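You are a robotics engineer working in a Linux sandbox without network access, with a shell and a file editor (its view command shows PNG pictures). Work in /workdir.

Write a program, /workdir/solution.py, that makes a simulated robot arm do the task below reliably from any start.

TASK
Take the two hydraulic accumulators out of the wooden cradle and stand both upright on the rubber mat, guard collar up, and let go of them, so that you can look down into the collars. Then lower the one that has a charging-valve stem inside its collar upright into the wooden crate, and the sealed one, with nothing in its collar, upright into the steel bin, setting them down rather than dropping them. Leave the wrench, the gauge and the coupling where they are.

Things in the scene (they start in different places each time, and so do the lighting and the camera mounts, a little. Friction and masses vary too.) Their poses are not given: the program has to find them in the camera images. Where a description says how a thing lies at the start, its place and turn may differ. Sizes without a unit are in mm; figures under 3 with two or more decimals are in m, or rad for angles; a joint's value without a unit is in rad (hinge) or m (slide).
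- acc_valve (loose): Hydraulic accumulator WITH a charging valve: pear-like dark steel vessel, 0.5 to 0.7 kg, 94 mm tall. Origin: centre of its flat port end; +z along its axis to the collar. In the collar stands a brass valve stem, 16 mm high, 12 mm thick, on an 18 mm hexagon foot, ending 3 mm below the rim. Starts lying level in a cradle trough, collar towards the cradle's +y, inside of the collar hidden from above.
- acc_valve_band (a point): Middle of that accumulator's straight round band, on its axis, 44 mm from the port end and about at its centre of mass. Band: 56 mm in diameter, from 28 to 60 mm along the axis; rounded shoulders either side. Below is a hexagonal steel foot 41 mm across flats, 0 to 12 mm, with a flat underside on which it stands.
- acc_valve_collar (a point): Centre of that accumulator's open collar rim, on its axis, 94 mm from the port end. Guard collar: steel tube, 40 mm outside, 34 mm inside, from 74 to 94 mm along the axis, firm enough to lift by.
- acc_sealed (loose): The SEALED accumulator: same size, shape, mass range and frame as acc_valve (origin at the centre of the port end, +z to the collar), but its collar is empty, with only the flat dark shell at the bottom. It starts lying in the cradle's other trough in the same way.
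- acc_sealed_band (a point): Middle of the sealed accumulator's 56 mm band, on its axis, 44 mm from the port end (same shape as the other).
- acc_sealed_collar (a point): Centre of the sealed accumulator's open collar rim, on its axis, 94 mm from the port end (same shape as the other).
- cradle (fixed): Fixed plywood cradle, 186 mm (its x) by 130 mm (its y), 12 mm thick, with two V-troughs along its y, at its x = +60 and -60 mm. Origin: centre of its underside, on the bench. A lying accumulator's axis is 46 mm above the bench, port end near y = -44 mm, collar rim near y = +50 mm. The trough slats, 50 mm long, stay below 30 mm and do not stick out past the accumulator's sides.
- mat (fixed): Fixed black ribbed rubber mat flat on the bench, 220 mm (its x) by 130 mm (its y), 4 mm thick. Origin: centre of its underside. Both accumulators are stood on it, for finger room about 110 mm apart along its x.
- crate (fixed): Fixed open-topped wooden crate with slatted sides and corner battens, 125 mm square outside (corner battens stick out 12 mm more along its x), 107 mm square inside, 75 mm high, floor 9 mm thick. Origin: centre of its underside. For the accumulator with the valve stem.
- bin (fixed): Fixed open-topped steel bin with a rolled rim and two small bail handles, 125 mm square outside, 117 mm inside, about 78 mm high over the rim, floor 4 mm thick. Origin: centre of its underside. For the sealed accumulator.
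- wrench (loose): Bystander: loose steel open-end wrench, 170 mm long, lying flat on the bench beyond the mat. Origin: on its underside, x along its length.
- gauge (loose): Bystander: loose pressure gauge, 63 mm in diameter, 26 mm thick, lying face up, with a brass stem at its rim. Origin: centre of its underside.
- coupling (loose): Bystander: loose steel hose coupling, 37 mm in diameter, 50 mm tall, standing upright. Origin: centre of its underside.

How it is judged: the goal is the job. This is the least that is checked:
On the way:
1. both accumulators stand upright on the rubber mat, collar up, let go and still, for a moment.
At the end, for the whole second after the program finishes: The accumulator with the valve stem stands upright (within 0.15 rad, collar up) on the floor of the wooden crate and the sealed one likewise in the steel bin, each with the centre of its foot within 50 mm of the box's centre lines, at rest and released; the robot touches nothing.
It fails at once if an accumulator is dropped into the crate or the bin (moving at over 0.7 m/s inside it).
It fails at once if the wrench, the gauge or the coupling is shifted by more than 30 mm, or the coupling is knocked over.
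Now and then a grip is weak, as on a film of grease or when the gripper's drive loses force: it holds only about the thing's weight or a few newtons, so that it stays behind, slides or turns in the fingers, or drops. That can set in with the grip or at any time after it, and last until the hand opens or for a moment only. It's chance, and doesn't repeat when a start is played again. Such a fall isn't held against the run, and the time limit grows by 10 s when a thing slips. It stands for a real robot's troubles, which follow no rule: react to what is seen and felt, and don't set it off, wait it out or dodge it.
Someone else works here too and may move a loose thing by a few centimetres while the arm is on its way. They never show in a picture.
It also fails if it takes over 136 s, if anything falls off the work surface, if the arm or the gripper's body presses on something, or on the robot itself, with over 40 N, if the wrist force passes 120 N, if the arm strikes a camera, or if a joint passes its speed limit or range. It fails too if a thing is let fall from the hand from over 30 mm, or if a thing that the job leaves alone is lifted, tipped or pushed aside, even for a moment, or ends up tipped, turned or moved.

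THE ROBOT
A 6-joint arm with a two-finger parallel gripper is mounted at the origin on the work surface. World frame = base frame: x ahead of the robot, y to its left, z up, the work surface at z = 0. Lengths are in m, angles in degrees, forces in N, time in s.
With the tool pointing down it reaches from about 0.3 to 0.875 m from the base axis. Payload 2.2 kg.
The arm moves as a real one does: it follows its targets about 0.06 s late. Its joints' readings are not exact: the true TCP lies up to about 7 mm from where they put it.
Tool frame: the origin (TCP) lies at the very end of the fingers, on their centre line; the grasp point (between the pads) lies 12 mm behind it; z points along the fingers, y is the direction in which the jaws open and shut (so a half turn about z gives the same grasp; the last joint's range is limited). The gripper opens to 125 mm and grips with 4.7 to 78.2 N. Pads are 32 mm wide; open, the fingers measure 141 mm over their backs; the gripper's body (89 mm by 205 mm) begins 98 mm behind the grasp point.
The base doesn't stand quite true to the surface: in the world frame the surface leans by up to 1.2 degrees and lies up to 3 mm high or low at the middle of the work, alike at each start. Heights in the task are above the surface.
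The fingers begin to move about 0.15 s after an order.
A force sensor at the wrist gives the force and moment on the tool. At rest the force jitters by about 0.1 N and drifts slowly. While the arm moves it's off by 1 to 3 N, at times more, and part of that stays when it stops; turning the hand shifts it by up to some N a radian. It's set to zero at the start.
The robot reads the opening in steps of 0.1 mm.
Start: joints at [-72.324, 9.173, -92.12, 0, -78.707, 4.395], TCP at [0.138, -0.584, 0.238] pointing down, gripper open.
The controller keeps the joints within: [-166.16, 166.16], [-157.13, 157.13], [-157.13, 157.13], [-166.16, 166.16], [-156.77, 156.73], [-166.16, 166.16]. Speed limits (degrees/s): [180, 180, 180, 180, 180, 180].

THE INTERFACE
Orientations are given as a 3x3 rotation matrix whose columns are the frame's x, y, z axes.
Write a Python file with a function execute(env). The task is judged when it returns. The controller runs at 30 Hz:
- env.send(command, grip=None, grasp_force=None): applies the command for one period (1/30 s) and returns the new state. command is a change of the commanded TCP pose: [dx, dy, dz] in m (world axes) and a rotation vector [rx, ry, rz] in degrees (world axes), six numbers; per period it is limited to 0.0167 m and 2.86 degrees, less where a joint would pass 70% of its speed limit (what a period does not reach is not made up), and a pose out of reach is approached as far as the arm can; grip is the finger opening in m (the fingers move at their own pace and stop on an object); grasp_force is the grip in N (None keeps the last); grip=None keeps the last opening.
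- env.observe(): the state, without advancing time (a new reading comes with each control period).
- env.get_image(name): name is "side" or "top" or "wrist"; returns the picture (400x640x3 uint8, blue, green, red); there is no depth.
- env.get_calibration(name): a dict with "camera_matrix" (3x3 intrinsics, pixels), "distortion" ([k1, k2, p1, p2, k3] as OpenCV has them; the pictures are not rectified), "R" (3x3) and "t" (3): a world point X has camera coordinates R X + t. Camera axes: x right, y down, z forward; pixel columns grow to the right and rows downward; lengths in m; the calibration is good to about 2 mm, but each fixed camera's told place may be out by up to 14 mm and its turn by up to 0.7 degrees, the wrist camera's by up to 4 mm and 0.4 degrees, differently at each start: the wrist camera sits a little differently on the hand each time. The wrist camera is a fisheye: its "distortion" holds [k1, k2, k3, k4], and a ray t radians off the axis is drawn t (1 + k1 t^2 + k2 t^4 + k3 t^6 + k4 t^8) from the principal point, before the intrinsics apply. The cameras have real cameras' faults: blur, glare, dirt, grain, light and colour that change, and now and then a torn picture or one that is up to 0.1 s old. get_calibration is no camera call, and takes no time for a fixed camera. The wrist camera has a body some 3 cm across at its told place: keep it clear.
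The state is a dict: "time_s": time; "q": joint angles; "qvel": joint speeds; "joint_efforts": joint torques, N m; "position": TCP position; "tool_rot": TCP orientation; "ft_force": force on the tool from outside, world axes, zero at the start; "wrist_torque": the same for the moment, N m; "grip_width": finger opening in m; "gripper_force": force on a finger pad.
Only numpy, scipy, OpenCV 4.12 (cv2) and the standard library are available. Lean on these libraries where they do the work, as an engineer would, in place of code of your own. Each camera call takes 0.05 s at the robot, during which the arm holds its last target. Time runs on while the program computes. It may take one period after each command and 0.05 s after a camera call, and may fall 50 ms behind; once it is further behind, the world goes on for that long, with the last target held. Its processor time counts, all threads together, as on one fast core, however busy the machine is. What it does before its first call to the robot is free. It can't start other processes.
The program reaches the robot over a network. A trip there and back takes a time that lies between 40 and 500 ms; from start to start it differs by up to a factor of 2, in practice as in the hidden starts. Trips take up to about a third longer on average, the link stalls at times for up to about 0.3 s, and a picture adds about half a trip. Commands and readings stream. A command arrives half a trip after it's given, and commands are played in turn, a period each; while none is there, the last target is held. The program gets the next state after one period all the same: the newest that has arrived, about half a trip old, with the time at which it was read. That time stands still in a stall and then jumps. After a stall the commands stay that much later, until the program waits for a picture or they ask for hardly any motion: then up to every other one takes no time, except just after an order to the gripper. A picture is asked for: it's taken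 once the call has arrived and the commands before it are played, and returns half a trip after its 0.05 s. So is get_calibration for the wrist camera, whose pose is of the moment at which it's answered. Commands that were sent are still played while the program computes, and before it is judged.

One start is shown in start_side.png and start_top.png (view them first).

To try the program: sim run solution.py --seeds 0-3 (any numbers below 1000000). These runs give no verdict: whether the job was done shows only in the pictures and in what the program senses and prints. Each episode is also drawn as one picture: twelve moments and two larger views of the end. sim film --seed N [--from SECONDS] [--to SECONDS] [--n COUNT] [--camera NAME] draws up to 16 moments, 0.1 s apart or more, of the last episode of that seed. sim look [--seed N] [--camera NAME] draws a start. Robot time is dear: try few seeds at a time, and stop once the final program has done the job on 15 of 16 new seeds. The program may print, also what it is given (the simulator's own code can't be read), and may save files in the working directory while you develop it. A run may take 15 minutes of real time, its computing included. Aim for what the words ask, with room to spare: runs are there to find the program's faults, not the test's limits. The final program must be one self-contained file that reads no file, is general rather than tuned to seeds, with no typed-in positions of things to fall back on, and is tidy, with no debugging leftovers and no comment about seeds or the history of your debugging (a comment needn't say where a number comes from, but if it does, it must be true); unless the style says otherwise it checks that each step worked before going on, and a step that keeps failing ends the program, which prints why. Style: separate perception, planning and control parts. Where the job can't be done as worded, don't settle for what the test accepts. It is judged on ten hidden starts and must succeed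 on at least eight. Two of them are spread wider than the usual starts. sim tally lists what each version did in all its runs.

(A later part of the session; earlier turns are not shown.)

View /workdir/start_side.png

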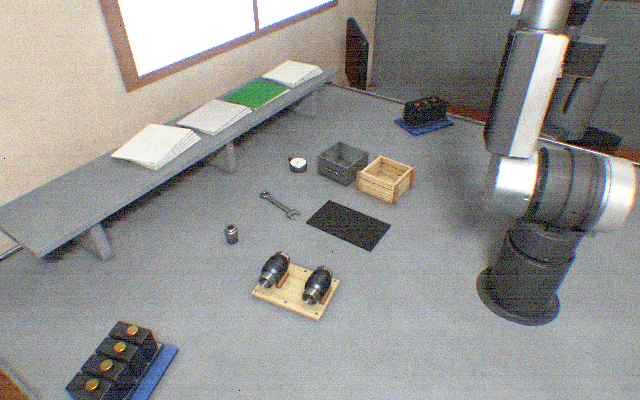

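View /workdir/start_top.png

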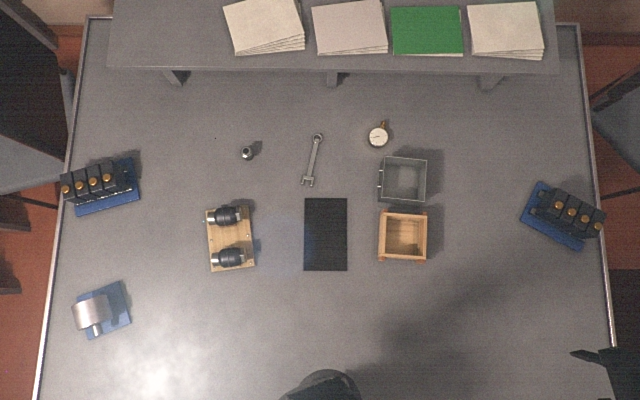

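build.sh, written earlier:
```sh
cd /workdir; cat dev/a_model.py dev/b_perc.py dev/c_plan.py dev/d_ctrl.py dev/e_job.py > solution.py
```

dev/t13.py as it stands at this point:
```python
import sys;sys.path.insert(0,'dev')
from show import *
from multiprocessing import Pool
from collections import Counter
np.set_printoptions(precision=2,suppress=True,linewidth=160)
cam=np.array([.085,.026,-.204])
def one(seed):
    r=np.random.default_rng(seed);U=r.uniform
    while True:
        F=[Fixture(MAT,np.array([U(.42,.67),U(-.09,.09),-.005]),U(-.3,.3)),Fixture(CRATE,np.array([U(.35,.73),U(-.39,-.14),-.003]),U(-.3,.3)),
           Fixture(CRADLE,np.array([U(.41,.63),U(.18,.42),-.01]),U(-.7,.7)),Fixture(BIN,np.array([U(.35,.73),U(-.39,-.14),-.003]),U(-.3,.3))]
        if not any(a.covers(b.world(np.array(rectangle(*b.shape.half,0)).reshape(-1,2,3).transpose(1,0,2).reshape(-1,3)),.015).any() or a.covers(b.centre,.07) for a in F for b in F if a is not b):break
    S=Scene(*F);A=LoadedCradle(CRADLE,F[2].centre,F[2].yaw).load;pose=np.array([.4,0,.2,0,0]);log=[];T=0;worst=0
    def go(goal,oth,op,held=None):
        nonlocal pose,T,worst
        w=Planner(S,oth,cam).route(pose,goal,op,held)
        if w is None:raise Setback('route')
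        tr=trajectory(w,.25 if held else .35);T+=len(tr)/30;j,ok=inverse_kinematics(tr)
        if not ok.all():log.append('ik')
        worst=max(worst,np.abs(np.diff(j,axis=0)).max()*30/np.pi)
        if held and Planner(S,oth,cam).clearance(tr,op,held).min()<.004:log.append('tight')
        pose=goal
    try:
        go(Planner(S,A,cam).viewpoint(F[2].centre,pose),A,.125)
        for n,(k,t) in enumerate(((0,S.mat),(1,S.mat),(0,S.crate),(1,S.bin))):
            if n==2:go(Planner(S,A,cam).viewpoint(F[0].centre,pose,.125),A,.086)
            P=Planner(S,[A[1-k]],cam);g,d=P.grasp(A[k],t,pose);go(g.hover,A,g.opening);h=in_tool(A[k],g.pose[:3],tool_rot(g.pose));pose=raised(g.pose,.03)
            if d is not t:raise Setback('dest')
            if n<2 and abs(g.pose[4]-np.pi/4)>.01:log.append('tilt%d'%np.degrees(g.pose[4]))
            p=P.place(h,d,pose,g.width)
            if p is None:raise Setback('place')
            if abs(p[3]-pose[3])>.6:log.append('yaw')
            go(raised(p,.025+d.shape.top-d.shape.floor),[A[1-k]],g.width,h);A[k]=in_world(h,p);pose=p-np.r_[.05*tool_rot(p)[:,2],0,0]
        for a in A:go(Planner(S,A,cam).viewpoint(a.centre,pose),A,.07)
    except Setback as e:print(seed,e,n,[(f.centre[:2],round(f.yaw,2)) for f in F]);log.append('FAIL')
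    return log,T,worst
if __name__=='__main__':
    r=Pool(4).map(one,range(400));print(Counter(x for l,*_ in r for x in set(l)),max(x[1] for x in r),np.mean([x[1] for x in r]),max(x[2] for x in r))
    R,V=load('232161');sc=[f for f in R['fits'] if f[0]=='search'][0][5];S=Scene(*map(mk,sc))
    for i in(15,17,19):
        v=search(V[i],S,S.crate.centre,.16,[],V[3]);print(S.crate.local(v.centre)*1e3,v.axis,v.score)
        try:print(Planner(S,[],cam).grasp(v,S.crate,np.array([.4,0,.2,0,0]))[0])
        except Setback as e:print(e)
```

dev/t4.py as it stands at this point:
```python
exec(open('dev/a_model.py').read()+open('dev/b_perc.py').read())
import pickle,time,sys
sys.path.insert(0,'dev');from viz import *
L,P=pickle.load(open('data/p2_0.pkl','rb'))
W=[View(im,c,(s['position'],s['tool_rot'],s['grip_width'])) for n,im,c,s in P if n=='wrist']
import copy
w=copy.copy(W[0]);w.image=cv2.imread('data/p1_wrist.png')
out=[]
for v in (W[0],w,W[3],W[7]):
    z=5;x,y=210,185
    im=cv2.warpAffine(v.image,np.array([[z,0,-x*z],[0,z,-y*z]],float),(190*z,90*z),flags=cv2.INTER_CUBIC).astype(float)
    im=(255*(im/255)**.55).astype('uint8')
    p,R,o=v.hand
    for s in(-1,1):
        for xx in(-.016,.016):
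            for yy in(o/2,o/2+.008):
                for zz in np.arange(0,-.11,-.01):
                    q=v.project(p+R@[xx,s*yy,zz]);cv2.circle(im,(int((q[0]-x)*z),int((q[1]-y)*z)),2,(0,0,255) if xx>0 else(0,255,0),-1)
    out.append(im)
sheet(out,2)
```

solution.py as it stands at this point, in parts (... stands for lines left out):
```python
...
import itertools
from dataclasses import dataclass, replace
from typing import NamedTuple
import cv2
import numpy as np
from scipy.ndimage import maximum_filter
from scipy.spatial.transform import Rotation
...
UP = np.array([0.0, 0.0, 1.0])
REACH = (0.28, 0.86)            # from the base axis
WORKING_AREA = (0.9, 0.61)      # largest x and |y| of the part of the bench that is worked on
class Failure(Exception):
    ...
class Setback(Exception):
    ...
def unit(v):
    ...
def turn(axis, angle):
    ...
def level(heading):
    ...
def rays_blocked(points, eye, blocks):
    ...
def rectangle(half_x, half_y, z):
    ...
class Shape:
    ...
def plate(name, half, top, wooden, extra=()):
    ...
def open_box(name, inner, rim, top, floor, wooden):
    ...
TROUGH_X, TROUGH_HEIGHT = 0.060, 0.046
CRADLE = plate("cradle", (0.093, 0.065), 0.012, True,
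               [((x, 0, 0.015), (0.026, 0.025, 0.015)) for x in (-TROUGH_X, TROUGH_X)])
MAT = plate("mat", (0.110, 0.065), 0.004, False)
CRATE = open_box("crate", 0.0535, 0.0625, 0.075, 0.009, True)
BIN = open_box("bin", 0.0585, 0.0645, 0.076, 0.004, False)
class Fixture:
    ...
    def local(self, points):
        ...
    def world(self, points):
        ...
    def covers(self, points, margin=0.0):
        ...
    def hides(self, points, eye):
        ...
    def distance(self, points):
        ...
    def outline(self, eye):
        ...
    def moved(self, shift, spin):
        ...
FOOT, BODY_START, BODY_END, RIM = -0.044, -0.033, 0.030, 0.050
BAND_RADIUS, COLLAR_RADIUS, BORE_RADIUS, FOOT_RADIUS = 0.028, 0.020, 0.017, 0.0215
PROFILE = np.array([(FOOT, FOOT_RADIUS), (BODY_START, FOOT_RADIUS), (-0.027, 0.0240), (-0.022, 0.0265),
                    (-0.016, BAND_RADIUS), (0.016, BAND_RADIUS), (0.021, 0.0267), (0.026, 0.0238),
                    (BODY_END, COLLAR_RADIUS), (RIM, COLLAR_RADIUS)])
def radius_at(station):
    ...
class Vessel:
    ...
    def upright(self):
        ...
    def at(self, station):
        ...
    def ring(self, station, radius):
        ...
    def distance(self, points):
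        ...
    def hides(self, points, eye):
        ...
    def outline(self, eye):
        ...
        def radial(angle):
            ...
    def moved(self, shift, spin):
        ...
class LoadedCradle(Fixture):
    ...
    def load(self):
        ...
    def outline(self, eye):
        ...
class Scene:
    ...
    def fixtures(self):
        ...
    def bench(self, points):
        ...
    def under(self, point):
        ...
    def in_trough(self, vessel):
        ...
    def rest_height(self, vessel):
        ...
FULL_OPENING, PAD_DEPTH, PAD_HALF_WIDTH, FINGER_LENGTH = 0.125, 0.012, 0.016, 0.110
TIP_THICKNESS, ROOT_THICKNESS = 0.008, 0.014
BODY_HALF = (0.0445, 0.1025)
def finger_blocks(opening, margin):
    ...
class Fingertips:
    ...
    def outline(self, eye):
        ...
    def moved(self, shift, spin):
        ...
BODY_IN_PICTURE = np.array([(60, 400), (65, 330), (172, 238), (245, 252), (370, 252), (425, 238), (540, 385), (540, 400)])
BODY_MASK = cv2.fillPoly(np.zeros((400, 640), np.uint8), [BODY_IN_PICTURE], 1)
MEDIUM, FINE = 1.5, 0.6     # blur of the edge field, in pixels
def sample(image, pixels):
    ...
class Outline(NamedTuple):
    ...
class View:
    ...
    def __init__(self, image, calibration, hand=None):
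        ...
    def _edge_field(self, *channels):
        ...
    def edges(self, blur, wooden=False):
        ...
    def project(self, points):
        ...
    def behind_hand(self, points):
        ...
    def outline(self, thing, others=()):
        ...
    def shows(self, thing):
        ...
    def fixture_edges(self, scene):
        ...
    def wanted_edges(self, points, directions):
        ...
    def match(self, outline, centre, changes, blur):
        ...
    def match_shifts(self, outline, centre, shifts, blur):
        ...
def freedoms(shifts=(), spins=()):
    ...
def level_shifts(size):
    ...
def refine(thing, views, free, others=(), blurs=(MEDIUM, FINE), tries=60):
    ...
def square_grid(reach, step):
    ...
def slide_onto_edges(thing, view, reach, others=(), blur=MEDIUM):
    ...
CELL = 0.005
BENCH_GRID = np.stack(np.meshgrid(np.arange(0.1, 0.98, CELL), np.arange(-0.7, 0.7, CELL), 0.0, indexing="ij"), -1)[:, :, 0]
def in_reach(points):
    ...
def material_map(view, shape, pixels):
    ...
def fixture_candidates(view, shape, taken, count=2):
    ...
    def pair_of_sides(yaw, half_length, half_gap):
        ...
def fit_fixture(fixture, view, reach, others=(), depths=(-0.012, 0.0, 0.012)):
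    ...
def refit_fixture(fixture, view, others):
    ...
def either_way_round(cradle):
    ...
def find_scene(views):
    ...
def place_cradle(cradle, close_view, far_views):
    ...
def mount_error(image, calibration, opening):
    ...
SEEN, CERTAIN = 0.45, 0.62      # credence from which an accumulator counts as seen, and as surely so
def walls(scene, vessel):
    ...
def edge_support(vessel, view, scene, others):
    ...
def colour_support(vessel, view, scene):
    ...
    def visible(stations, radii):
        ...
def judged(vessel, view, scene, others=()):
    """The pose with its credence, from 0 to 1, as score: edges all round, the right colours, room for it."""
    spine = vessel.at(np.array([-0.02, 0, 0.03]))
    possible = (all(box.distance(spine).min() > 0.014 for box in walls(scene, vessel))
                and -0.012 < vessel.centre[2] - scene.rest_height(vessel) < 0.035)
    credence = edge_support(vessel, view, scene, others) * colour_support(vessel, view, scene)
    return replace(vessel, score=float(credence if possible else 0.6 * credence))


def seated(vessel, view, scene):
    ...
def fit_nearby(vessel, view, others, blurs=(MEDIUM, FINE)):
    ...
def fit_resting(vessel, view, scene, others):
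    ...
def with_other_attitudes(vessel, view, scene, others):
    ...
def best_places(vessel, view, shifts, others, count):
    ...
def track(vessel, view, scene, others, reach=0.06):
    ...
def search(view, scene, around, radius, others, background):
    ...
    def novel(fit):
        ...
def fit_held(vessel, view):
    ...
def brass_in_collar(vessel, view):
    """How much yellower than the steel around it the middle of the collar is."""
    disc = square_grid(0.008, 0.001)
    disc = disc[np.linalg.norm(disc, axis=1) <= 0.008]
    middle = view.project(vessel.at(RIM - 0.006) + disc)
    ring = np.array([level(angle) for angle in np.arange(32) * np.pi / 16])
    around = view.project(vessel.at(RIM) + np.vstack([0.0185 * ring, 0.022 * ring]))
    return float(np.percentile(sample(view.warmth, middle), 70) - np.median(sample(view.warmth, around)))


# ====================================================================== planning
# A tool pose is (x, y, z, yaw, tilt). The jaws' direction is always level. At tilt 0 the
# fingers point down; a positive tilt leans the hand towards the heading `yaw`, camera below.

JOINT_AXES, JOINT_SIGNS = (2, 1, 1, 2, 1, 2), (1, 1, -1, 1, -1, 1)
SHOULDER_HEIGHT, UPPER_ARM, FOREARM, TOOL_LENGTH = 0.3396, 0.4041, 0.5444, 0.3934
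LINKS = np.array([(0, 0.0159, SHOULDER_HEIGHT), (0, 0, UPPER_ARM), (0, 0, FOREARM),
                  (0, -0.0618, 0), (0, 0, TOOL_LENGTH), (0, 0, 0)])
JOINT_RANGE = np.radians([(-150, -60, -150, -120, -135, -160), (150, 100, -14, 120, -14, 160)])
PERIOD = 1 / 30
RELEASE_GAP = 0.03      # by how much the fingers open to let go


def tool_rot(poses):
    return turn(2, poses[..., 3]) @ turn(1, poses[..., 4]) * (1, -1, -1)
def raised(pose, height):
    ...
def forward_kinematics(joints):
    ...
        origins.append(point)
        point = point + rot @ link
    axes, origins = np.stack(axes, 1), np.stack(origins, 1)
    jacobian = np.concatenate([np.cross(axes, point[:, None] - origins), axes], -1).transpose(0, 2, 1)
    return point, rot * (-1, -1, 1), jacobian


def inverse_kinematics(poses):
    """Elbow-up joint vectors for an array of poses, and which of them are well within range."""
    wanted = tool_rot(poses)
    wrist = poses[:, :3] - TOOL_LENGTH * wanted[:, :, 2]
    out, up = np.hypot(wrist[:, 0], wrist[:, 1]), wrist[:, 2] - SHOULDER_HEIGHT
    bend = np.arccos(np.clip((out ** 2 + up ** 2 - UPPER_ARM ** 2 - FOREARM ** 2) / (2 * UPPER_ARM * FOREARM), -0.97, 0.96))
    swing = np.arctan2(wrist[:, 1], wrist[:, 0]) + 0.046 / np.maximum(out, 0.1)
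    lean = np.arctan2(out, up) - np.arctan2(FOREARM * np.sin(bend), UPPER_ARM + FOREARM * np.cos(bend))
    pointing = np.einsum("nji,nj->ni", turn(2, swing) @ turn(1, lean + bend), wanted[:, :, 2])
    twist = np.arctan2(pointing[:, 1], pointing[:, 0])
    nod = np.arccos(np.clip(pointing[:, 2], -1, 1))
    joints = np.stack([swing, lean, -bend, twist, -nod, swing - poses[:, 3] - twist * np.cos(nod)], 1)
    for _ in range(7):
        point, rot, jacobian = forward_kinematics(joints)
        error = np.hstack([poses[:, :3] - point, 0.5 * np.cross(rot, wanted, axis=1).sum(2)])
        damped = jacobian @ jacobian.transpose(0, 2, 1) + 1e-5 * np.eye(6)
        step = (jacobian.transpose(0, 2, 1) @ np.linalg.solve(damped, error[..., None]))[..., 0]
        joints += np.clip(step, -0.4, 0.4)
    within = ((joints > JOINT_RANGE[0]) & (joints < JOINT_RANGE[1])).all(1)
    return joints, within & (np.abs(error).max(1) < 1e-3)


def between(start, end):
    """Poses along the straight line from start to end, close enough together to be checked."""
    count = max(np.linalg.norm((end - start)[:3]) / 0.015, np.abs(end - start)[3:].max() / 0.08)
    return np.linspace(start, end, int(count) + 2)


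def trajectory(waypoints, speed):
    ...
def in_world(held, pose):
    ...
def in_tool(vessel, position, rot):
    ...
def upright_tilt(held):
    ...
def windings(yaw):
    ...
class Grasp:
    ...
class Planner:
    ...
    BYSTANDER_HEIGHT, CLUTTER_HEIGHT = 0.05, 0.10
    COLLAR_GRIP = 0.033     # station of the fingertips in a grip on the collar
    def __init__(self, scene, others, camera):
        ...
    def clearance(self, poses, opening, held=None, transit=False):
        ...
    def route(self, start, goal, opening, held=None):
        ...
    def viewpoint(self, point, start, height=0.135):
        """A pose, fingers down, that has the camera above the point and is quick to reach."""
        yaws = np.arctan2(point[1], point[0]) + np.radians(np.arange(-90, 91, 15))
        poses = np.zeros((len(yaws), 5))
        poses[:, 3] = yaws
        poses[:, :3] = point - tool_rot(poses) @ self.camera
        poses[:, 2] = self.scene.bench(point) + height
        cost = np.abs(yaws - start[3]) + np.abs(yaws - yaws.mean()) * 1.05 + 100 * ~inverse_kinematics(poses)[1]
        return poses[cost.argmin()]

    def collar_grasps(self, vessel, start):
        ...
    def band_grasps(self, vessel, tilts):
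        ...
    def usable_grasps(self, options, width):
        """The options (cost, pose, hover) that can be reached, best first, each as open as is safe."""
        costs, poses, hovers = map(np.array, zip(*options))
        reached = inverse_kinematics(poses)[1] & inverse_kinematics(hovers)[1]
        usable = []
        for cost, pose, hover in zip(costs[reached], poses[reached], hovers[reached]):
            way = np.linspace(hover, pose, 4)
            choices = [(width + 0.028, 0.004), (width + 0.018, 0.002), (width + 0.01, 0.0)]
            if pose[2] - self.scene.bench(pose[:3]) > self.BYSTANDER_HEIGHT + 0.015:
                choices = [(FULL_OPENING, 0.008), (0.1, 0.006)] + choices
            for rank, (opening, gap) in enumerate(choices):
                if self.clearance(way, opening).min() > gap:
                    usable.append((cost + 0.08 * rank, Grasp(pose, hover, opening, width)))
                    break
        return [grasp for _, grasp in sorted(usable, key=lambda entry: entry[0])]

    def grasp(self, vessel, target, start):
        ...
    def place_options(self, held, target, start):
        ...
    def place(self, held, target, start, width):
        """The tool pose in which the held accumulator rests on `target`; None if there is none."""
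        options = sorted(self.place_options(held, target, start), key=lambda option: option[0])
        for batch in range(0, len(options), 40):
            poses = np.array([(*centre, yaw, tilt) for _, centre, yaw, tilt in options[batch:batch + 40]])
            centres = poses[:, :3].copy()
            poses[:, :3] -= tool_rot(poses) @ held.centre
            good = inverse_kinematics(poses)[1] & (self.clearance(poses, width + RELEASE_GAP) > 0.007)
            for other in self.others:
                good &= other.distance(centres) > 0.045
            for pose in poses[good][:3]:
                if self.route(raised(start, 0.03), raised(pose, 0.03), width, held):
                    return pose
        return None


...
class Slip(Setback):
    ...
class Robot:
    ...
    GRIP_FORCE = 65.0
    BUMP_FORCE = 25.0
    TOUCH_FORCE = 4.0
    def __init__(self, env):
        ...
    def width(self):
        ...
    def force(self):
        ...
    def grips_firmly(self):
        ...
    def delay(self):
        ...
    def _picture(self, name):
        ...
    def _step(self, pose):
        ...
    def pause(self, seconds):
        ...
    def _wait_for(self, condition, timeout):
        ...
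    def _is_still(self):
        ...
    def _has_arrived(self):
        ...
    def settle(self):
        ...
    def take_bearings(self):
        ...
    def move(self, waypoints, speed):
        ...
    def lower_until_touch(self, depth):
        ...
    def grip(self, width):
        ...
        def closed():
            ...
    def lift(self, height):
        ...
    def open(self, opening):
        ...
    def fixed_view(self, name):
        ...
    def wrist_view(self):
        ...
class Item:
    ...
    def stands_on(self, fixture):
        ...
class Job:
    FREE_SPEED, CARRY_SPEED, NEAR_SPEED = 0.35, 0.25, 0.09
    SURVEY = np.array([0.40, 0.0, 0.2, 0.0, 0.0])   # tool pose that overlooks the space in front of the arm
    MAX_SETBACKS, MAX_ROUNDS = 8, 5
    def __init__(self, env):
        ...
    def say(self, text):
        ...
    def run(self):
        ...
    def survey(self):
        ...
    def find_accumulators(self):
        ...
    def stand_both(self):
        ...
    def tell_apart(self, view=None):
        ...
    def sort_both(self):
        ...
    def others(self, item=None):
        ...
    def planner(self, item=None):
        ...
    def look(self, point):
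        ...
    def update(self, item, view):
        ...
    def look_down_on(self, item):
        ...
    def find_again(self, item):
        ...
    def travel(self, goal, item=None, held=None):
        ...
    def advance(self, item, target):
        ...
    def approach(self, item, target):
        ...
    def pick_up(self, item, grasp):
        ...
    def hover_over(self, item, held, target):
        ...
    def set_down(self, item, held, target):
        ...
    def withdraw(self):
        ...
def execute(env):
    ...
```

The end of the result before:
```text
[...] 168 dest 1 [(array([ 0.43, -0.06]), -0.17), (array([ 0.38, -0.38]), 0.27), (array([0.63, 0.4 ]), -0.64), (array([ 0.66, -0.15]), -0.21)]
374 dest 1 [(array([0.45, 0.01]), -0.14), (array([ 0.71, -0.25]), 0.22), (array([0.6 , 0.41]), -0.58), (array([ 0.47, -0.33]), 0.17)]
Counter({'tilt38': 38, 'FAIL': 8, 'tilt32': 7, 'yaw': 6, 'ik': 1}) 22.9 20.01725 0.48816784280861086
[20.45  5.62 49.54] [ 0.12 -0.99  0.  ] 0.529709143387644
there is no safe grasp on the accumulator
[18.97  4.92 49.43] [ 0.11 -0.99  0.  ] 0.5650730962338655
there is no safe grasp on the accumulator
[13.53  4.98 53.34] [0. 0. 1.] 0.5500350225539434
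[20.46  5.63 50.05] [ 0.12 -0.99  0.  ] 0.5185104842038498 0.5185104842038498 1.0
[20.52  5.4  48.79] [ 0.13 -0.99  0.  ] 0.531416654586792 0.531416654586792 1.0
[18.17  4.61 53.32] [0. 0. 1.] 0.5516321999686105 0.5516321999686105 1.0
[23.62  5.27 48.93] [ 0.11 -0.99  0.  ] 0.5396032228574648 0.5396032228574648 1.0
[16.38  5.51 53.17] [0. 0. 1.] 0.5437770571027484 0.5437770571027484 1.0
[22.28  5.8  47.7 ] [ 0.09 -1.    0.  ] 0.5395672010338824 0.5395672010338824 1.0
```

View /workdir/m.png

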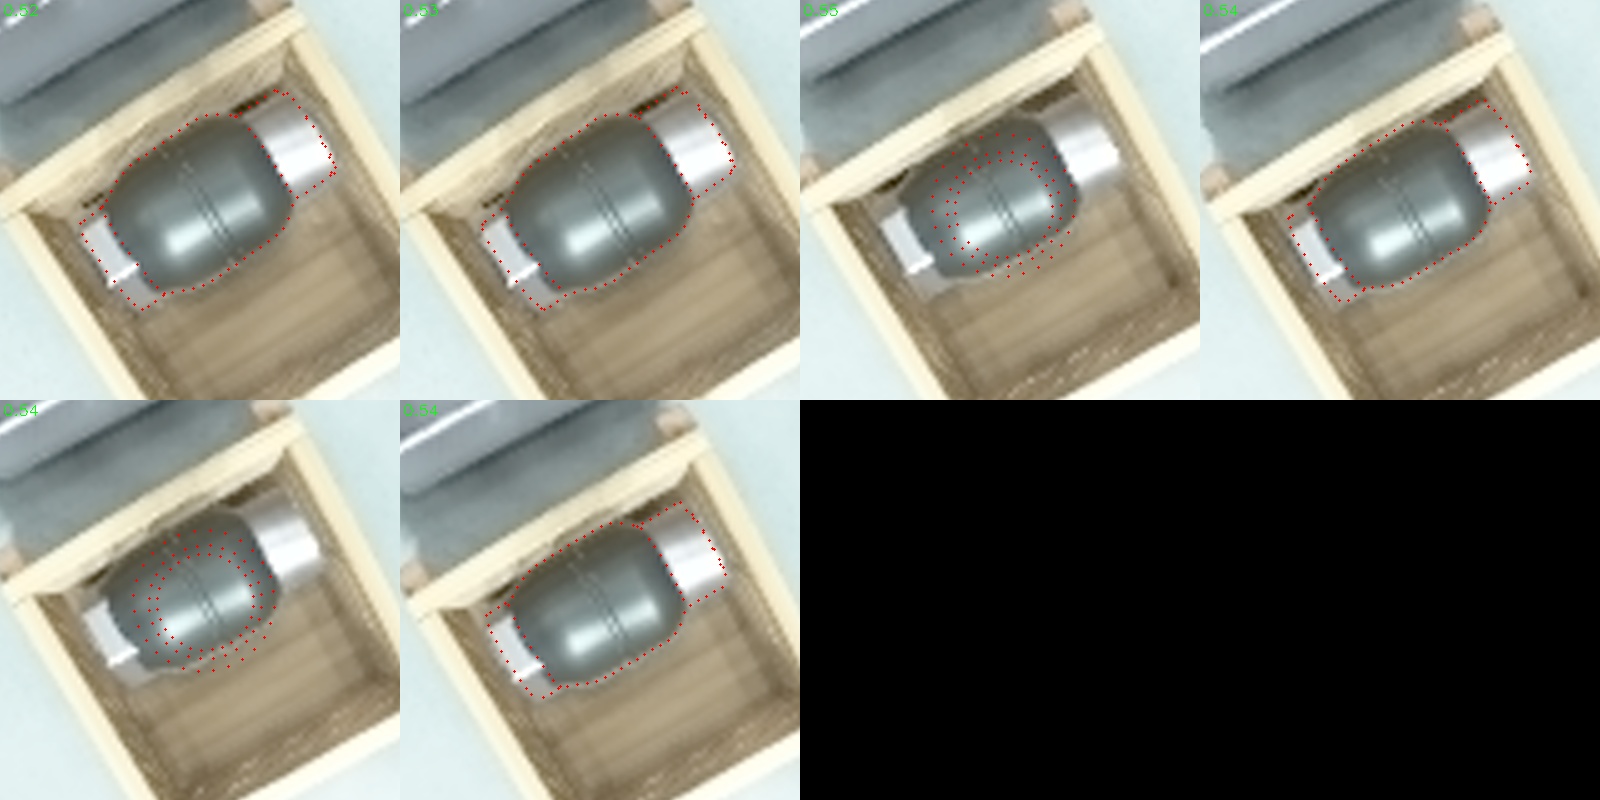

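```bash
cd /workdir; sed -i "s/        if w is None:raise Setback('route')/        if w is None:\n            P=Planner(S,oth,cam);print(pose,goal);[print(h,np.degrees(inverse_kinematics(np.array([raised(pose,h-pose[2]),raised(goal,h-goal[2])]))[0]).round().tolist(),P.clearance(between(raised(pose,h-pose[2]),raised(goal,h-goal[2])),op,held,True).min()) for h in(.13,.17)];raise Setback('route')/" dev/t13.py; python3 -c "
import sys;sys.path.insert(0,'dev')
from t13 import *
for s in(101,205,272,325):one(s)"
```

```text
[ 0.73 -0.04  0.07  2.23 -0.79] [ 0.57  0.    0.12 -0.04  0.  ]
0.13 [[-14.0, 77.0, -13.0, 32.0, -124.0, -131.0], [5.0, 10.0, -103.0, 0.0, -67.0, 7.0]] 0.029531703304744833
0.17 [[-14.0, 76.0, -9.0, 34.0, -128.0, -129.0], [5.0, 8.0, -101.0, -0.0, -71.0, 7.0]] 0.06903834802013765
101 route 2 [(array([ 0.66, -0.03]), 0.17), (array([ 0.57, -0.32]), 0.25), (array([0.6 , 0.27]), 0.66), (array([ 0.44, -0.19]), 0.11)]
[0.6  0.35 0.06 1.12 0.79] [ 0.48  0.06  0.06  1.12 -0.79]
0.13 [[42.0, 80.0, -13.0, -20.0, -129.0, -28.0], [-25.0, -4.0, -126.0, 50.0, -67.0, -114.0]] 0.038536097080742515
0.17 [[42.0, 82.0, -4.0, -22.0, -134.0, -31.0], [-25.0, -8.0, -125.0, 49.0, -71.0, -110.0]] 0.06807392104394468
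205 route 1 [(array([0.53, 0.06]), 0.24), (array([ 0.71, -0.28]), -0.15), (array([0.55, 0.39]), -0.45), (array([ 0.49, -0.27]), -0.12)]
[0.54 0.34 0.13 0.52 0.  ] [0.57 0.38 0.11 1.1  0.79]
0.13 [[36.0, 19.0, -92.0, 0.0, -69.0, 6.0], [45.0, 79.0, -13.0, -17.0, -130.0, -24.0]] 0.06474169937083787
0.17 [[36.0, 17.0, -90.0, 0.0, -73.0, 6.0], [45.0, 81.0, -7.0, -18.0, -135.0, -26.0]] 0.10167623576535559
272 route 0 [(array([0.51, 0.07]), 0.12), (array([ 0.73, -0.38]), 0.23), (array([0.63, 0.36]), -0.48), (array([ 0.38, -0.26]), 0.0)]
[ 0.47 -0.02  0.07 -0.78 -0.91] [ 0.36 -0.02  0.12 -0.12  0.  ]
0.13 [[39.0, -13.0, -150.0, -66.0, -59.0, 128.0], [5.0, -22.0, -133.0, 0.0, -70.0, 11.0]] 0.027188280190212483
0.17 [[40.0, -19.0, -149.0, -62.0, -63.0, 121.0], [5.0, -25.0, -130.0, -0.0, -75.0, 11.0]] 0.0670348601785497
325 route 2 [(array([ 0.44, -0.05]), 0.07), (array([ 0.52, -0.21]), 0.11), (array([0.54, 0.4 ]), -0.52), (array([ 0.62, -0.36]), -0.29)]
```

```bash
cd /workdir; python3 - <<'E'
def sub(s,a,b):
    assert s.count(a)==1,(a,s.count(a));return s.replace(a,b)
s=open('dev/c_plan.py').read()
s=sub(s,"[(-150, -60, -150, -120, -135, -160), (150, 100, -14, 120, -14, 160)]","[(-150, -60, -153, -130, -143, -162), (150, 100, -14, 130, -14, 162)]")
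s=sub(s,"def inverse_kinematics(poses):","def inverse_kinematics(poses, margin=0.0):")
s=sub(s,"(joints > JOINT_RANGE[0]) & (joints < JOINT_RANGE[1])","(joints > JOINT_RANGE[0] + margin) & (joints < JOINT_RANGE[1] - margin)")
s=sub(s,"def between(",'''def comfortable(poses):
    """Which poses leave the joints room to move on from them."""
    return inverse_kinematics(poses, margin=0.17)[1]


def between(''')
s=sub(s,"inverse_kinematics(poses)[1] & inverse_kinematics(hovers)[1]","comfortable(poses) & comfortable(hovers)")
s=sub(s,"good = inverse_kinematics(poses)[1] &","good = comfortable(poses) &")
s=sub(s,"100 * ~inverse_kinematics(poses)[1]","100 * ~comfortable(poses)")
open('dev/c_plan.py','w').write(s)
s=open('dev/b_perc.py').read()
s=sub(s,'''    return replace(vessel, score=float(credence''','''    if unit(view.eye - vessel.centre) @ vessel.axis > 0.94:
        credence -= 0.12    # seen end-on it is only circles, which any round thing matches in part
    return replace(vessel, score=float(credence''')
open('dev/b_perc.py','w').write(s)
E
sh dev/build.sh; OMP_NUM_THREADS=1 python3 dev/t13.py; awk 'length>120{print FNR": "length}' solution.py; wc -l solution.py; sed -n '235,720p' solution.py
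```

```text
16 dest 1 [(array([ 0.56, -0.01]), -0.24), (array([ 0.48, -0.23]), -0.29), (array([0.6 , 0.38]), -0.64), (array([ 0.65, -0.34]), 0.12)]
272 dest 1 [(array([0.51, 0.07]), 0.12), (array([ 0.73, -0.38]), 0.23), (array([0.63, 0.36]), -0.48), (array([ 0.38, -0.26]), 0.0)]
329 dest 1 [(array([ 0.48, -0.04]), -0.19), (array([ 0.73, -0.27]), 0.13), (array([0.61, 0.4 ]), -0.35), (array([ 0.39, -0.3 ]), 0.01)]
337 dest 1 [(array([ 0.43, -0.04]), 0.17), (array([ 0.7 , -0.23]), 0.09), (array([0.6 , 0.39]), -0.58), (array([ 0.41, -0.35]), 0.27)]
338 dest 1 [(array([0.65, 0.02]), 0.05), (array([ 0.66, -0.22]), -0.02), (array([0.63, 0.41]), -0.32), (array([ 0.5 , -0.17]), -0.03)]
[ 0.73 -0.04  0.07  2.23 -0.79] [ 0.57  0.    0.12 -0.04  0.  ]
0.13 [[-14.0, 77.0, -13.0, 32.0, -124.0, -131.0], [5.0, 10.0, -103.0, 0.0, -67.0, 7.0]] 0.029531703304744833
0.17 [[-14.0, 76.0, -9.0, 34.0, -128.0, -129.0], [5.0, 8.0, -101.0, -0.0, -71.0, 7.0]] 0.06903834802013765
101 route 2 [(array([ 0.66, -0.03]), 0.17), (array([ 0.57, -0.32]), 0.25), (array([0.6 , 0.27]), 0.66), (array([ 0.44, -0.19]), 0.11)]
374 dest 1 [(array([0.45, 0.01]), -0.14), (array([ 0.71, -0.25]), 0.22), (array([0.6 , 0.41]), -0.58), (array([ 0.47, -0.33]), 0.17)]
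159 dest 1 [(array([0.62, 0.01]), -0.08), (array([ 0.46, -0.14]), -0.07), (array([0.63, 0.4 ]), -0.47), (array([ 0.48, -0.36]), -0.25)]
168 dest 1 [(array([ 0.43, -0.06]), -0.17), (array([ 0.38, -0.38]), 0.27), (array([0.63, 0.4 ]), -0.64), (array([ 0.66, -0.15]), -0.21)]
Counter({'tilt38': 45, 'tilt32': 9, 'FAIL': 9, 'yaw': 8}) 22.9 19.970833333333335 0.48816784280861086
[20.45  5.62 49.54] [ 0.12 -0.99  0.  ] 0.529709143387644
there is no safe grasp on the accumulator
[18.97  4.92 49.43] [ 0.11 -0.99  0.  ] 0.5650730962338655
there is no safe grasp on the accumulator
[19.53  4.89 49.31] [ 0.09 -1.    0.  ] 0.5469507134479025
there is no safe grasp on the accumulator
233: 124
307: 122
494: 123
553: 128
593: 122
594: 125
640: 121
819: 124
856: 123
900: 130
986: 125
1319: 122
1500 solution.py


@dataclass(eq=False)
class Scene:
    """The fixed things. They also give the height of the bench, which leans a little."""
    mat: Fixture
    crate: Fixture
    cradle: Fixture
    bin: Fixture

    @property
    def fixtures(self):
        return [self.mat, self.crate, self.cradle, self.bin]

    def bench(self, points):
        centres = np.array([fixture.centre for fixture in self.fixtures])
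        mean = centres.mean(0)
        offsets = centres - mean
        slope = np.linalg.solve(offsets[:, :2].T @ offsets[:, :2] + 0.02 * np.eye(2), offsets[:, :2].T @ offsets[:, 2])
        return mean[2] + (points[..., :2] - mean[:2]) @ slope

    def under(self, point):
        return next((fixture for fixture in self.fixtures if fixture.covers(point)), None)

    def in_trough(self, vessel):
        x, y, _ = self.cradle.local(vessel.centre)
        return (abs(abs(x) - TROUGH_X) < 0.014 and abs(y) < 0.04
                and abs(vessel.axis @ level(self.cradle.yaw + np.pi / 2)) > 0.97)

    def rest_height(self, vessel):
        """Height of the band's middle when the accumulator stands, or lies level, at its place."""
        if self.in_trough(vessel):
            return self.cradle.centre[2] + TROUGH_HEIGHT
        fixture = self.under(vessel.centre)
        ground = fixture.centre[2] + fixture.shape.floor if fixture else self.bench(vessel.centre)
        return ground + (-FOOT if vessel.upright else BAND_RADIUS)


# The hand, in the tool frame.
FULL_OPENING, PAD_DEPTH, PAD_HALF_WIDTH, FINGER_LENGTH = 0.125, 0.012, 0.016, 0.110
TIP_THICKNESS, ROOT_THICKNESS = 0.008, 0.014
BODY_HALF = (0.0445, 0.1025)


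def finger_blocks(opening, margin):
    half = np.array([PAD_HALF_WIDTH, TIP_THICKNESS / 2, FINGER_LENGTH / 2]) + margin
    return np.array([((0, side * (opening + TIP_THICKNESS) / 2, -FINGER_LENGTH / 2), half) for side in (-1, 1)])


@dataclass(eq=False)
class Fingertips:
    """The outline of the two fingertips as the wrist camera sees it."""
    centre: np.ndarray
    opening: float
    score: float = 0.0

    def outline(self, eye):
        x, y, z = 0.015, self.opening / 2, -0.0024
        ends = np.array([((x - 0.002, y, z), (0.002 - x, y, z)), ((-x, y, z - 0.003), (-x, y, z - 0.04)),
                         ((x, y + 0.007, z - 0.003), (x, y + 0.010, z - 0.06)), ((x, y, z), (x, y + 0.007, z))])
        ends = np.vstack([ends, ends * (1, -1, 1)])
        counts = (np.linalg.norm(ends[:, 1] - ends[:, 0], axis=1) / 0.0025).astype(int) + 1
        points = np.vstack([np.linspace(a, b, count) for (a, b), count in zip(ends, counts)])
        return self.centre + points, np.repeat(unit(ends[:, 1] - ends[:, 0]), counts, axis=0)

    def moved(self, shift, spin):
        return replace(self, centre=self.centre + shift)


# ==================================================================== perception

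# The part of the wrist picture that the gripper's body fills, in pixels.
BODY_IN_PICTURE = np.array([(60, 400), (65, 330), (172, 238), (245, 252), (370, 252), (425, 238), (540, 385), (540, 400)])
BODY_MASK = cv2.fillPoly(np.zeros((400, 640), np.uint8), [BODY_IN_PICTURE], 1)
MEDIUM, FINE = 1.5, 0.6     # blur of the edge field, in pixels


def sample(image, pixels):
    """Bilinear lookup at an array of pixels; zero outside the picture."""
    grid = np.ascontiguousarray(pixels, np.float32).reshape(-1, pixels.shape[-2], 2)
    parts = [cv2.remap(image, grid[i:i + 30000], None, cv2.INTER_LINEAR) for i in range(0, len(grid), 30000)]
    return np.concatenate(parts).reshape(pixels.shape[:-1] + image.shape[2:])


class Outline(NamedTuple):
    points: np.ndarray
    directions: np.ndarray
    count: float    # what a score is averaged over: more than the points if most are hidden
    wooden: bool


class View:
    """One picture with its camera model. `hand` is (position, rotation, opening) for the wrist camera."""

    def __init__(self, image, calibration, hand=None):
        self.image, self.hand = image, hand
        self.matrix = np.asarray(calibration["camera_matrix"], float)
        self.distortion = [float(k) for k in calibration["distortion"]]
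        self.rot = np.asarray(calibration["R"], float)
        self.eye = -self.rot.T @ np.asarray(calibration["t"], float)

        smooth = cv2.GaussianBlur(image.astype(np.float32), (0, 0), 0.7)
        self.colour = np.log(smooth + 0.2 * np.median(smooth[50:250, 160:480]) + 3)
        self.light = self.colour @ np.float32([0.25, 0.5, 0.25])
        self.warmth = cv2.GaussianBlur(self.colour @ np.float32([-1, 0.3, 0.7]), (0, 0), 0.8)
        self.warmth -= np.median(self.warmth[50:250, 160:480])
        self._fields = {}
        self._fixture_edges = None

    def _edge_field(self, *channels):
        """Edge direction as a doubled-angle vector, of a length that hardly depends on contrast."""
        energy, doubled = 0, 0
        for channel in channels:
            gx, gy = cv2.Scharr(channel, -1, 1, 0) / 32, cv2.Scharr(channel, -1, 0, 1) / 32
            energy = energy + gx * gx + gy * gy
            doubled = doubled + cv2.merge([gx * gx - gy * gy, 2 * gx * gy])
        noise = 6 * np.median(energy[50:250, 160:480]) + 0.012 ** 2
        edges = doubled / (0.4 * energy + 0.8 * cv2.GaussianBlur(energy, (0, 0), 2) + noise)[..., None]
        if self.hand:
            edges[BODY_MASK > 0] = 0
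        return edges

    def edges(self, blur, wooden=False):
        """The blurred edge field. For wooden things it favours edges of colour, which shadows do not make."""
        if (blur, wooden) not in self._fields:
            if blur:
                edges = cv2.GaussianBlur(self.edges(0, wooden), (0, 0), blur)
            elif wooden:
                edges = 0.6 * self.edges(0) + 0.5 * self._edge_field(self.warmth)
            else:
                edges = self._edge_field(self.light, 0.6 * self.warmth)
            self._fields[blur, wooden] = edges
        return self._fields[blur, wooden]

    def project(self, points):
        flat = (np.reshape(points, (-1, 3)) - self.eye).astype(np.float32)
        x, y, z = self.rot.astype(np.float32) @ flat.T
        if self.hand:
            k1, k2, k3, k4 = self.distortion
            off_axis = np.sqrt(x * x + y * y) + 1e-9
            angle = np.arctan2(off_axis, z)
            a2 = angle * angle
            scale = angle * (1 + a2 * (k1 + a2 * (k2 + a2 * (k3 + a2 * k4)))) / off_axis
            u, v = x * scale, y * scale
        else:
            k1, k2, p1, p2, k3 = self.distortion
            x, y = x / z, y / z
            r2 = np.minimum(x * x + y * y, 1.5)
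            scale = 1 + r2 * (k1 + r2 * (k2 + r2 * k3))
            u = x * scale + 2 * p1 * x * y + p2 * (r2 + 2 * x * x)
            v = y * scale + 2 * p2 * x * y + p1 * (r2 + 2 * y * y)
        (fx, _, cx), (_, fy, cy), _ = self.matrix.tolist()
        return np.stack([fx * u + cx, fy * v + cy], -1).reshape(np.shape(points)[:-1] + (2,))

    def behind_hand(self, points):
        if not self.hand:
            return np.zeros(len(points), bool)
        position, rot, opening = self.hand
        fingers = rays_blocked((points - position) @ rot, (self.eye - position) @ rot, finger_blocks(opening, 0.002))
        return fingers | (sample(BODY_MASK, self.project(points)) > 0)

    def outline(self, thing, others=()):
        """The part of a thing's outline that neither the hand nor `others` hide."""
        points, directions = thing.outline(self.eye)
        if isinstance(thing, Vessel):   # rings seen edge-on crowd into a line, which must count only once
            apart = np.unique(np.round(self.project(points) / 1.6) @ (1, 1000), return_index=True)[1]
            points, directions = points[apart], directions[apart]
        hidden = np.zeros(len(points), bool) if isinstance(thing, Fingertips) else self.behind_hand(points)
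        for other in others:
            hidden |= other.hides(points, self.eye)
        return Outline(points[~hidden], directions[~hidden], max((~hidden).sum(), 0.7 * len(points), 1),
                       isinstance(thing, Fixture) and thing.shape.wooden)

    def shows(self, thing):
        """Whether the thing is near the middle of the picture and hardly hidden by the hand."""
        central = unit(thing.centre - self.eye) @ self.rot[2] > 0.6
        return central and self.behind_hand(thing.outline(self.eye)[0]).mean() < 0.2

    def fixture_edges(self, scene):
        """Pixels and edge directions that the fixed things account for."""
        if self._fixture_edges is None:
            points, directions = map(np.vstack, zip(*(fixture.outline(self.eye) for fixture in scene.fixtures)))
            points = np.vstack([points - 0.002 * directions, points + 0.002 * directions])
            self._fixture_edges = self.wanted_edges(points, np.vstack([directions, directions]))
        return self._fixture_edges

    def wanted_edges(self, points, directions):
        """Pixels of outline points, and the doubled-angle edge direction expected at each."""
        pixels = self.project(points)
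        along = self.project(points + 0.002 * directions) - pixels
        x, y = along[..., 0], along[..., 1]
        return pixels, np.stack([y * y - x * x, -2 * x * y], -1) / (x * x + y * y + 1e-9)[..., None]

    def match(self, outline, centre, changes, blur):
        """How well the outline lies on edges after each change (shift, then spin about `centre`)."""
        points, directions, count, wooden = outline
        if not len(points):
            return np.zeros(len(changes))
        spins = Rotation.from_rotvec(changes[:, 3:]).as_matrix().transpose(0, 2, 1)
        moved = (points - centre) @ spins + (centre + changes[:, None, :3])
        pixels, wanted = self.wanted_edges(moved, directions @ spins)
        return (sample(self.edges(blur, wooden), pixels) * wanted).sum((1, 2)) / count

    def match_shifts(self, outline, centre, shifts, blur):
        """A quick `match` for many shifts, which slides the outline in the picture unchanged."""
        points, directions, count, wooden = outline
        if not len(points):
            return np.zeros(len(shifts))
        pixels, wanted = self.wanted_edges(points, directions)
        slide = self.project(centre + shifts) - self.project(centre)
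        found = sample(self.edges(blur, wooden), pixels + slide[:, None])
        return found.reshape(len(shifts), -1) @ wanted.ravel() / count


def freedoms(shifts=(), spins=()):
    """The shifts and spins by which a fit may change a pose, each as long as it is uncertain."""
    return np.array([(*shift, 0, 0, 0) for shift in shifts] + [(0, 0, 0, *spin) for spin in spins])


def level_shifts(size):
    return [(size, 0, 0), (0, size, 0)]


def refine(thing, views, free, others=(), blurs=(MEDIUM, FINE), tries=60):
    """Fit a thing's pose to the edges in the views, by the cross-entropy method."""
    rng = np.random.default_rng(0)
    drift, spread = np.zeros(len(free)), np.eye(len(free))
    for blur in blurs:
        outlines = [view.outline(thing, others) for view in views]
        mean = np.zeros(len(free))
        for _ in range(4):
            steps = rng.standard_normal((tries // 2, len(free))) @ np.linalg.cholesky(spread).T
            steps = mean + np.vstack([0 * steps[:1], steps, -steps])
            scores = np.mean([view.match(outline, thing.centre, steps @ free, blur)
                              for view, outline in zip(views, outlines)], axis=0)
            best = np.argsort(0.002 * ((drift + steps) ** 2).sum(1) - scores)[:tries // 6]
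            spread = 0.3 * spread + 0.7 * np.atleast_2d(np.cov(steps[best].T)) + 1e-4 * np.eye(len(free))
            mean = steps[best].mean(0)
        drift += mean
        thing = thing.moved(*np.split(mean @ free, 2))
        spread = 2 * spread + 0.01 * np.eye(len(free))
    thing.score = float(np.mean([view.match(view.outline(thing, others), thing.centre, np.zeros((1, 6)), FINE)
                                 for view in views]))
    return thing


def square_grid(reach, step):
    line = np.arange(-round(reach / step), round(reach / step) + 1) * step
    return np.array([(x, y, 0.0) for x in line for y in line])


def slide_onto_edges(thing, view, reach, others=(), blur=MEDIUM):
    """The thing, shifted level by up to `reach` to where its outline matches best."""
    shifts = square_grid(reach, 0.003)
    scores = view.match_shifts(view.outline(thing, others), thing.centre, shifts, blur)
    return replace(thing, centre=thing.centre + shifts[scores.argmax()], score=float(scores.max()))


CELL = 0.005
BENCH_GRID = np.stack(np.meshgrid(np.arange(0.1, 0.98, CELL), np.arange(-0.7, 0.7, CELL), 0.0, indexing="ij"), -1)[:, :, 0]


def in_reach(points):
    distance = np.hypot(points[..., 0], points[..., 1])
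    return (distance > REACH[0]) & (distance < REACH[1]) & (np.abs(points[..., :2]) < WORKING_AREA).all(-1)


def material_map(view, shape, pixels):
    """From 0 to 1 over the bench grid: whether the colour is that of the shape's wood, rubber or steel."""
    warmth, light = (sample(channel, pixels) for channel in (view.warmth, view.light))
    wood = np.clip((warmth - cv2.blur(warmth, (70, 70))) / 0.08 - 0.3, 0, 1)
    wood = np.minimum(1.6 * cv2.blur(wood, (23, 23)), 1)
    if shape is MAT:
        dark = np.clip((cv2.blur(light, (60, 60)) - light) / 0.15, 0, 1)
        return cv2.blur(dark, (21, 21)) * (1 - wood)
    return wood if shape.wooden else 1 - wood


def fixture_candidates(view, shape, taken, count=2):
    """Places clear of the `taken` fixtures where the shape's upper rectangle and colour show."""
    grid = BENCH_GRID + shape.top * UP
    pixels = view.project(grid)
    found = sample(view.edges(1.0, shape.wooden), pixels)
    straight, diagonal = ((found * view.wanted_edges(grid, level(yaw))[1]).sum(-1) for yaw in (0, np.pi / 4))

    def pair_of_sides(yaw, half_length, half_gap):
        kernel = np.zeros((57, 57), np.float32)
        for side in (-half_gap, half_gap):
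            ends = [28 + (end * level(yaw) + side * level(yaw + np.pi / 2))[1::-1] / CELL
                    for end in (-half_length, half_length)]
            cv2.line(kernel, *(np.round(16 * end).astype(int).tolist() for end in ends), 1.0, shift=4)
        support = cv2.addWeighted(straight, np.cos(2 * yaw), diagonal, np.sin(2 * yaw), 0)
        return np.maximum(cv2.filter2D(support, -1, kernel / kernel.sum()), 0)

    yaws = np.arange(0, np.pi / (2 if shape.half[0] == shape.half[1] else 1), np.pi / 32)
    scores = np.array([pair_of_sides(yaw, *shape.half) * pair_of_sides(yaw + np.pi / 2, *shape.half[::-1])
                       for yaw in yaws])
    best = np.sqrt(scores.max(0)) * (0.3 + 0.7 * material_map(view, shape, pixels)) * in_reach(grid)
    for fixture in taken:
        best[fixture.covers(grid, 0.045)] = 0
    peaks = np.argwhere((best == maximum_filter(best, 11)) & (best > 0))
    peaks = sorted(map(tuple, peaks), key=lambda cell: -best[cell])[:count]
    kind = LoadedCradle if shape is CRADLE else Fixture
    return [kind(shape, BENCH_GRID[i, j].copy(), yaws[scores[:, i, j].argmax()]) for i, j in peaks]


def fit_fixture(fixture, view, reach, others=(), depths=(-0.012, 0.0, 0.012)):
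    """Fit a fixture that is known to within `reach` to one view, trying it at several distances."""
    ray = unit(fixture.centre - view.eye)
    free = freedoms(level_shifts(0.002) + [0.005 * ray], [0.035 * UP])
    starts = [slide_onto_edges(fixture.moved(depth * ray, np.zeros(3)), view, reach, others) for depth in depths]
    best = max((refine(start, [view], free, others) for start in starts), key=lambda fit: fit.score)
    return refine(best, [view], 0.5 * free, others, (FINE,))


def refit_fixture(fixture, view, others):
    """The fixture as a close view shows it, or as it was if that view is no good."""
    if fixture.shape in (CRATE, BIN):   # one view of a box tells its height poorly
        fit = refine(slide_onto_edges(fixture, view, 0.012, others), [view], freedoms(level_shifts(0.002), [0.03 * UP]), others)
    elif view.shows(fixture):
        fit = fit_fixture(fixture, view, 0.009, others, depths=(0,))
    else:
        return fixture
    least_score = 0.75 if fixture.shape is MAT else 0.45
    change = fit.centre - fixture.centre
    return fit if fit.score > least_score and np.linalg.norm(change) < 0.018 and abs(change[2]) < 0.007 else fixture


def either_way_round(cradle):
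    return [cradle, replace(cradle, yaw=cradle.yaw + np.pi)]


def find_scene(views):
    """The fixed things, each where all the views agree best, and placed by the last view."""
    found = []
    for shape in (MAT, CRATE, CRADLE, BIN):
        guesses = []
        for guess in [guess for view in views for guess in fixture_candidates(view, shape, found)]:
            if all(np.linalg.norm(guess.centre - other.centre) > 0.02 for other in guesses):
                guesses.append(guess)
        if shape is CRADLE:
            guesses = [way for guess in guesses for way in either_way_round(guess)]
        materials = [material_map(view, shape, view.project(BENCH_GRID + shape.top * UP)) for view in views]
        ranked = []
        for guess in guesses:
            cell = tuple(np.round((guess.centre - BENCH_GRID[0, 0])[:2] / CELL).astype(int))
            fits = [fit_fixture(guess, view, 0.024, depths=(0,)) for view in views]
            merit = np.mean([fit.score * (0.3 + 0.7 * material[cell]) for fit, material in zip(fits, materials)])
            ranked.append((merit, fits[-1]))
        merit, best = max(ranked, key=lambda entry: entry[0], default=(0, None))
        if merit < 0.22:
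            raise Setback(f"the {shape.name} is not to be seen")
        found.append(fit_fixture(best, views[-1], 0.006))
    return Scene(*found)


def place_cradle(cradle, close_view, far_views):
    """Fit the loaded cradle to a close view. Only its load tells which way round it is."""
    fits = [fit_fixture(way, close_view, 0.021, depths=np.linspace(-0.024, 0.024, 5)) for way in either_way_round(cradle)]
    return max(fits, key=lambda fit: fit.score + sum(fit_fixture(fit, view, 0.027, depths=(0,)).score for view in far_views))


def mount_error(image, calibration, opening):
    """How far off the fingertips appear to a wrist camera whose calibration is in the tool frame."""
    view = View(image, calibration, (np.zeros(3), np.eye(3), opening))
    tips = refine(Fingertips(np.zeros(3), opening), [view], freedoms(0.002 * np.eye(3)), blurs=(MEDIUM, FINE, FINE))
    return tips.centre if tips.score > 0.7 and np.linalg.norm(tips.centre) < 0.008 else np.zeros(3)


SEEN, CERTAIN = 0.45, 0.62      # credence from which an accumulator counts as seen, and as surely so


def walls(scene, vessel):
    return [box for box in (scene.crate, scene.bin) if box.covers(vessel.centre, 0.12)]


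def edge_support(vessel, view, scene, others):
    """The share of the outline that lies on edges. Those of the fixed things count for little."""
    points, directions, count, _ = view.outline(vessel, [*others, *walls(scene, vessel)])
    if len(points) < 20:
        return 0.0
    pixels, wanted = view.wanted_edges(points, directions)
    support = np.clip((sample(view.edges(FINE), pixels) * wanted).sum(1), -0.2, 0.6) / 0.6
    known, known_wanted = view.fixture_edges(scene)
    explained = (np.abs(pixels[:, None] - known).max(-1) < 2.5) & (wanted @ known_wanted.T > 0.7)
    return np.where(explained.any(1), 0.4 * support, support).sum() / count


def colour_support(vessel, view, scene):
    """1 for a dark grey body under a lighter collar, less for each thing that is not so."""
    def visible(stations, radii):
        points = np.vstack([vessel.ring(station, radius) for station, radius in zip(stations, radii)])
        return view.project(points[~vessel.hides(points, view.eye)])

    stations = np.linspace(-0.02, 0.026, 6)
    body = visible(stations, radius_at(stations))
    collar = visible((0.036, 0.042, 0.047, RIM), (COLLAR_RADIUS, COLLAR_RADIUS, COLLAR_RADIUS, 0.0185))
    if not len(body) or not len(collar):
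        return 0.8
    ground = np.r_[vessel.centre[:2], scene.bench(vessel.centre)]
    around = view.project(Vessel(ground, UP).ring(0, 0.06))
    core = view.project(np.vstack([vessel.ring(station, 0.01) for station in np.linspace(-0.02, RIM, 8)]))

    contrast = np.percentile(sample(view.light, collar), 70) - np.percentile(sample(view.light, body), 40)
    woody = np.median(sample(view.warmth, body)) / max(np.percentile(sample(view.warmth, around), 80), 0.25)
    pale = not scene.under(ground) and np.median(sample(view.light, core)) > np.median(sample(view.light, around)) - 0.05
    return np.interp(contrast, (-0.05, 0.15), (0.6, 1)) * np.interp(woody, (0.6, 0.9), (1, 0.6)) * (0.6 if pale else 1)


def judged(vessel, view, scene, others=()):
    """The pose with its credence, from 0 to 1, as score: edges all round, the right colours, room for it."""
    spine = vessel.at(np.array([-0.02, 0, 0.03]))
    possible = (all(box.distance(spine).min() > 0.014 for box in walls(scene, vessel))
                and -0.012 < vessel.centre[2] - scene.rest_height(vessel) < 0.035)
    credence = edge_support(vessel, view, scene, others) * colour_support(vessel, view, scene)
    if unit(view.eye - vessel.centre) @ vessel.axis > 0.94:
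        credence -= 0.12    # seen end-on it is only circles, which any round thing matches in part
    return replace(vessel, score=float(credence if possible else 0.6 * credence))


def seated(vessel, view, scene):
    """The accumulator moved along its line of sight until it rests on what is under it."""
    ray = vessel.centre - view.eye
    return replace(vessel, centre=vessel.centre + ray * (scene.rest_height(vessel) - vessel.centre[2]) / ray[2])


def fit_nearby(vessel, view, others, blurs=(MEDIUM, FINE)):
    """Fit an accumulator that is within a few millimetres of the given pose."""
    depth = (0.001 if vessel.upright else 0.003) * unit(vessel.centre - view.eye)
    free = freedoms(level_shifts(0.0015) + [depth], [] if vessel.upright else [0.03 * UP])
    return refine(vessel, [view], free, others, blurs, 40)


def fit_resting(vessel, view, scene, others):
    """Fit an accumulator that stands, or lies level, near the given pose."""
    others = [*others, *walls(scene, vessel)]
    free = freedoms(level_shifts(0.002), [] if vessel.upright else [0.07 * UP])
    fit = refine(seated(vessel, view, scene), [view], free, others, (MEDIUM,), 40)
    return fit_nearby(seated(fit, view, scene), view, others, (FINE, FINE))


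def with_other_attitudes(vessel, view, scene, others):
    """The lying pose, or the reversed, a leaning or a propped-up one if that is clearly more credible."""
    if vessel.upright:
        return vessel
    vessel = judged(vessel, view, scene, others)
    reverse = judged(fit_resting(replace(vessel, axis=-vessel.axis), view, scene, others), view, scene, others)
    if reverse.score > vessel.score + 0.03:
        vessel = reverse
    side, ray = unit(np.cross(vessel.axis, UP)), unit(vessel.centre - view.eye)
    free = freedoms(level_shifts(0.003) + [0.005 * ray], [0.08 * side, 0.05 * UP])
    starts = [vessel.moved(-rise * ray, pitch * side) for rise in (0, 0.015) for pitch in (-0.3, 0, 0.3)]
    fits = [refine(start, [view], free, [*others, *walls(scene, vessel)]) for start in starts]
    leaning = judged(max(fits, key=lambda fit: fit.score), view, scene, others)
    return leaning if leaning.score > vessel.score + 0.08 else vessel


def best_places(vessel, view, shifts, others, count):
    """The accumulator at the few of the shifts where its outline matches best."""
    scores = view.match_shifts(view.outline(vessel), vessel.centre, shifts, MEDIUM)
    for other in others:
        scores[other.distance(vessel.centre + shifts) < 0.02] = -1
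    places = []
    for _ in range(count):
        best = scores.argmax()
        places.append(replace(vessel, centre=vessel.centre + shifts[best], score=float(scores[best])))
        scores[np.linalg.norm(shifts - shifts[best], axis=1) < 0.012] = -1
    return places


def track(vessel, view, scene, others, reach=0.06):
    """Find an accumulator again that may have been shifted by up to `reach`. None if it is not there."""
    if vessel.upright:
        attitudes, vessel = [UP], replace(vessel, axis=UP)
    else:
        heading = np.arctan2(vessel.axis[1], vessel.axis[0])
        attitudes = [level(heading + change) for change in (0, -0.3, 0.3, -0.6, 0.6)]
    starts = []
    for axis in attitudes:
        start = Vessel(vessel.centre.copy(), axis)
        start.centre[2] = scene.rest_height(start)
        starts += best_places(start, view, square_grid(reach, 0.004), others, 3)
    starts = sorted(starts, key=lambda start: -start.score)[:5]
    fits = [fit_resting(start, view, scene, others) for start in starts]
    fits.append(fit_nearby(vessel, view, [*others, *walls(scene, vessel)], (MEDIUM, FINE, FINE)))
    best = max((judged(fit, view, scene, others) for fit in fits),
```

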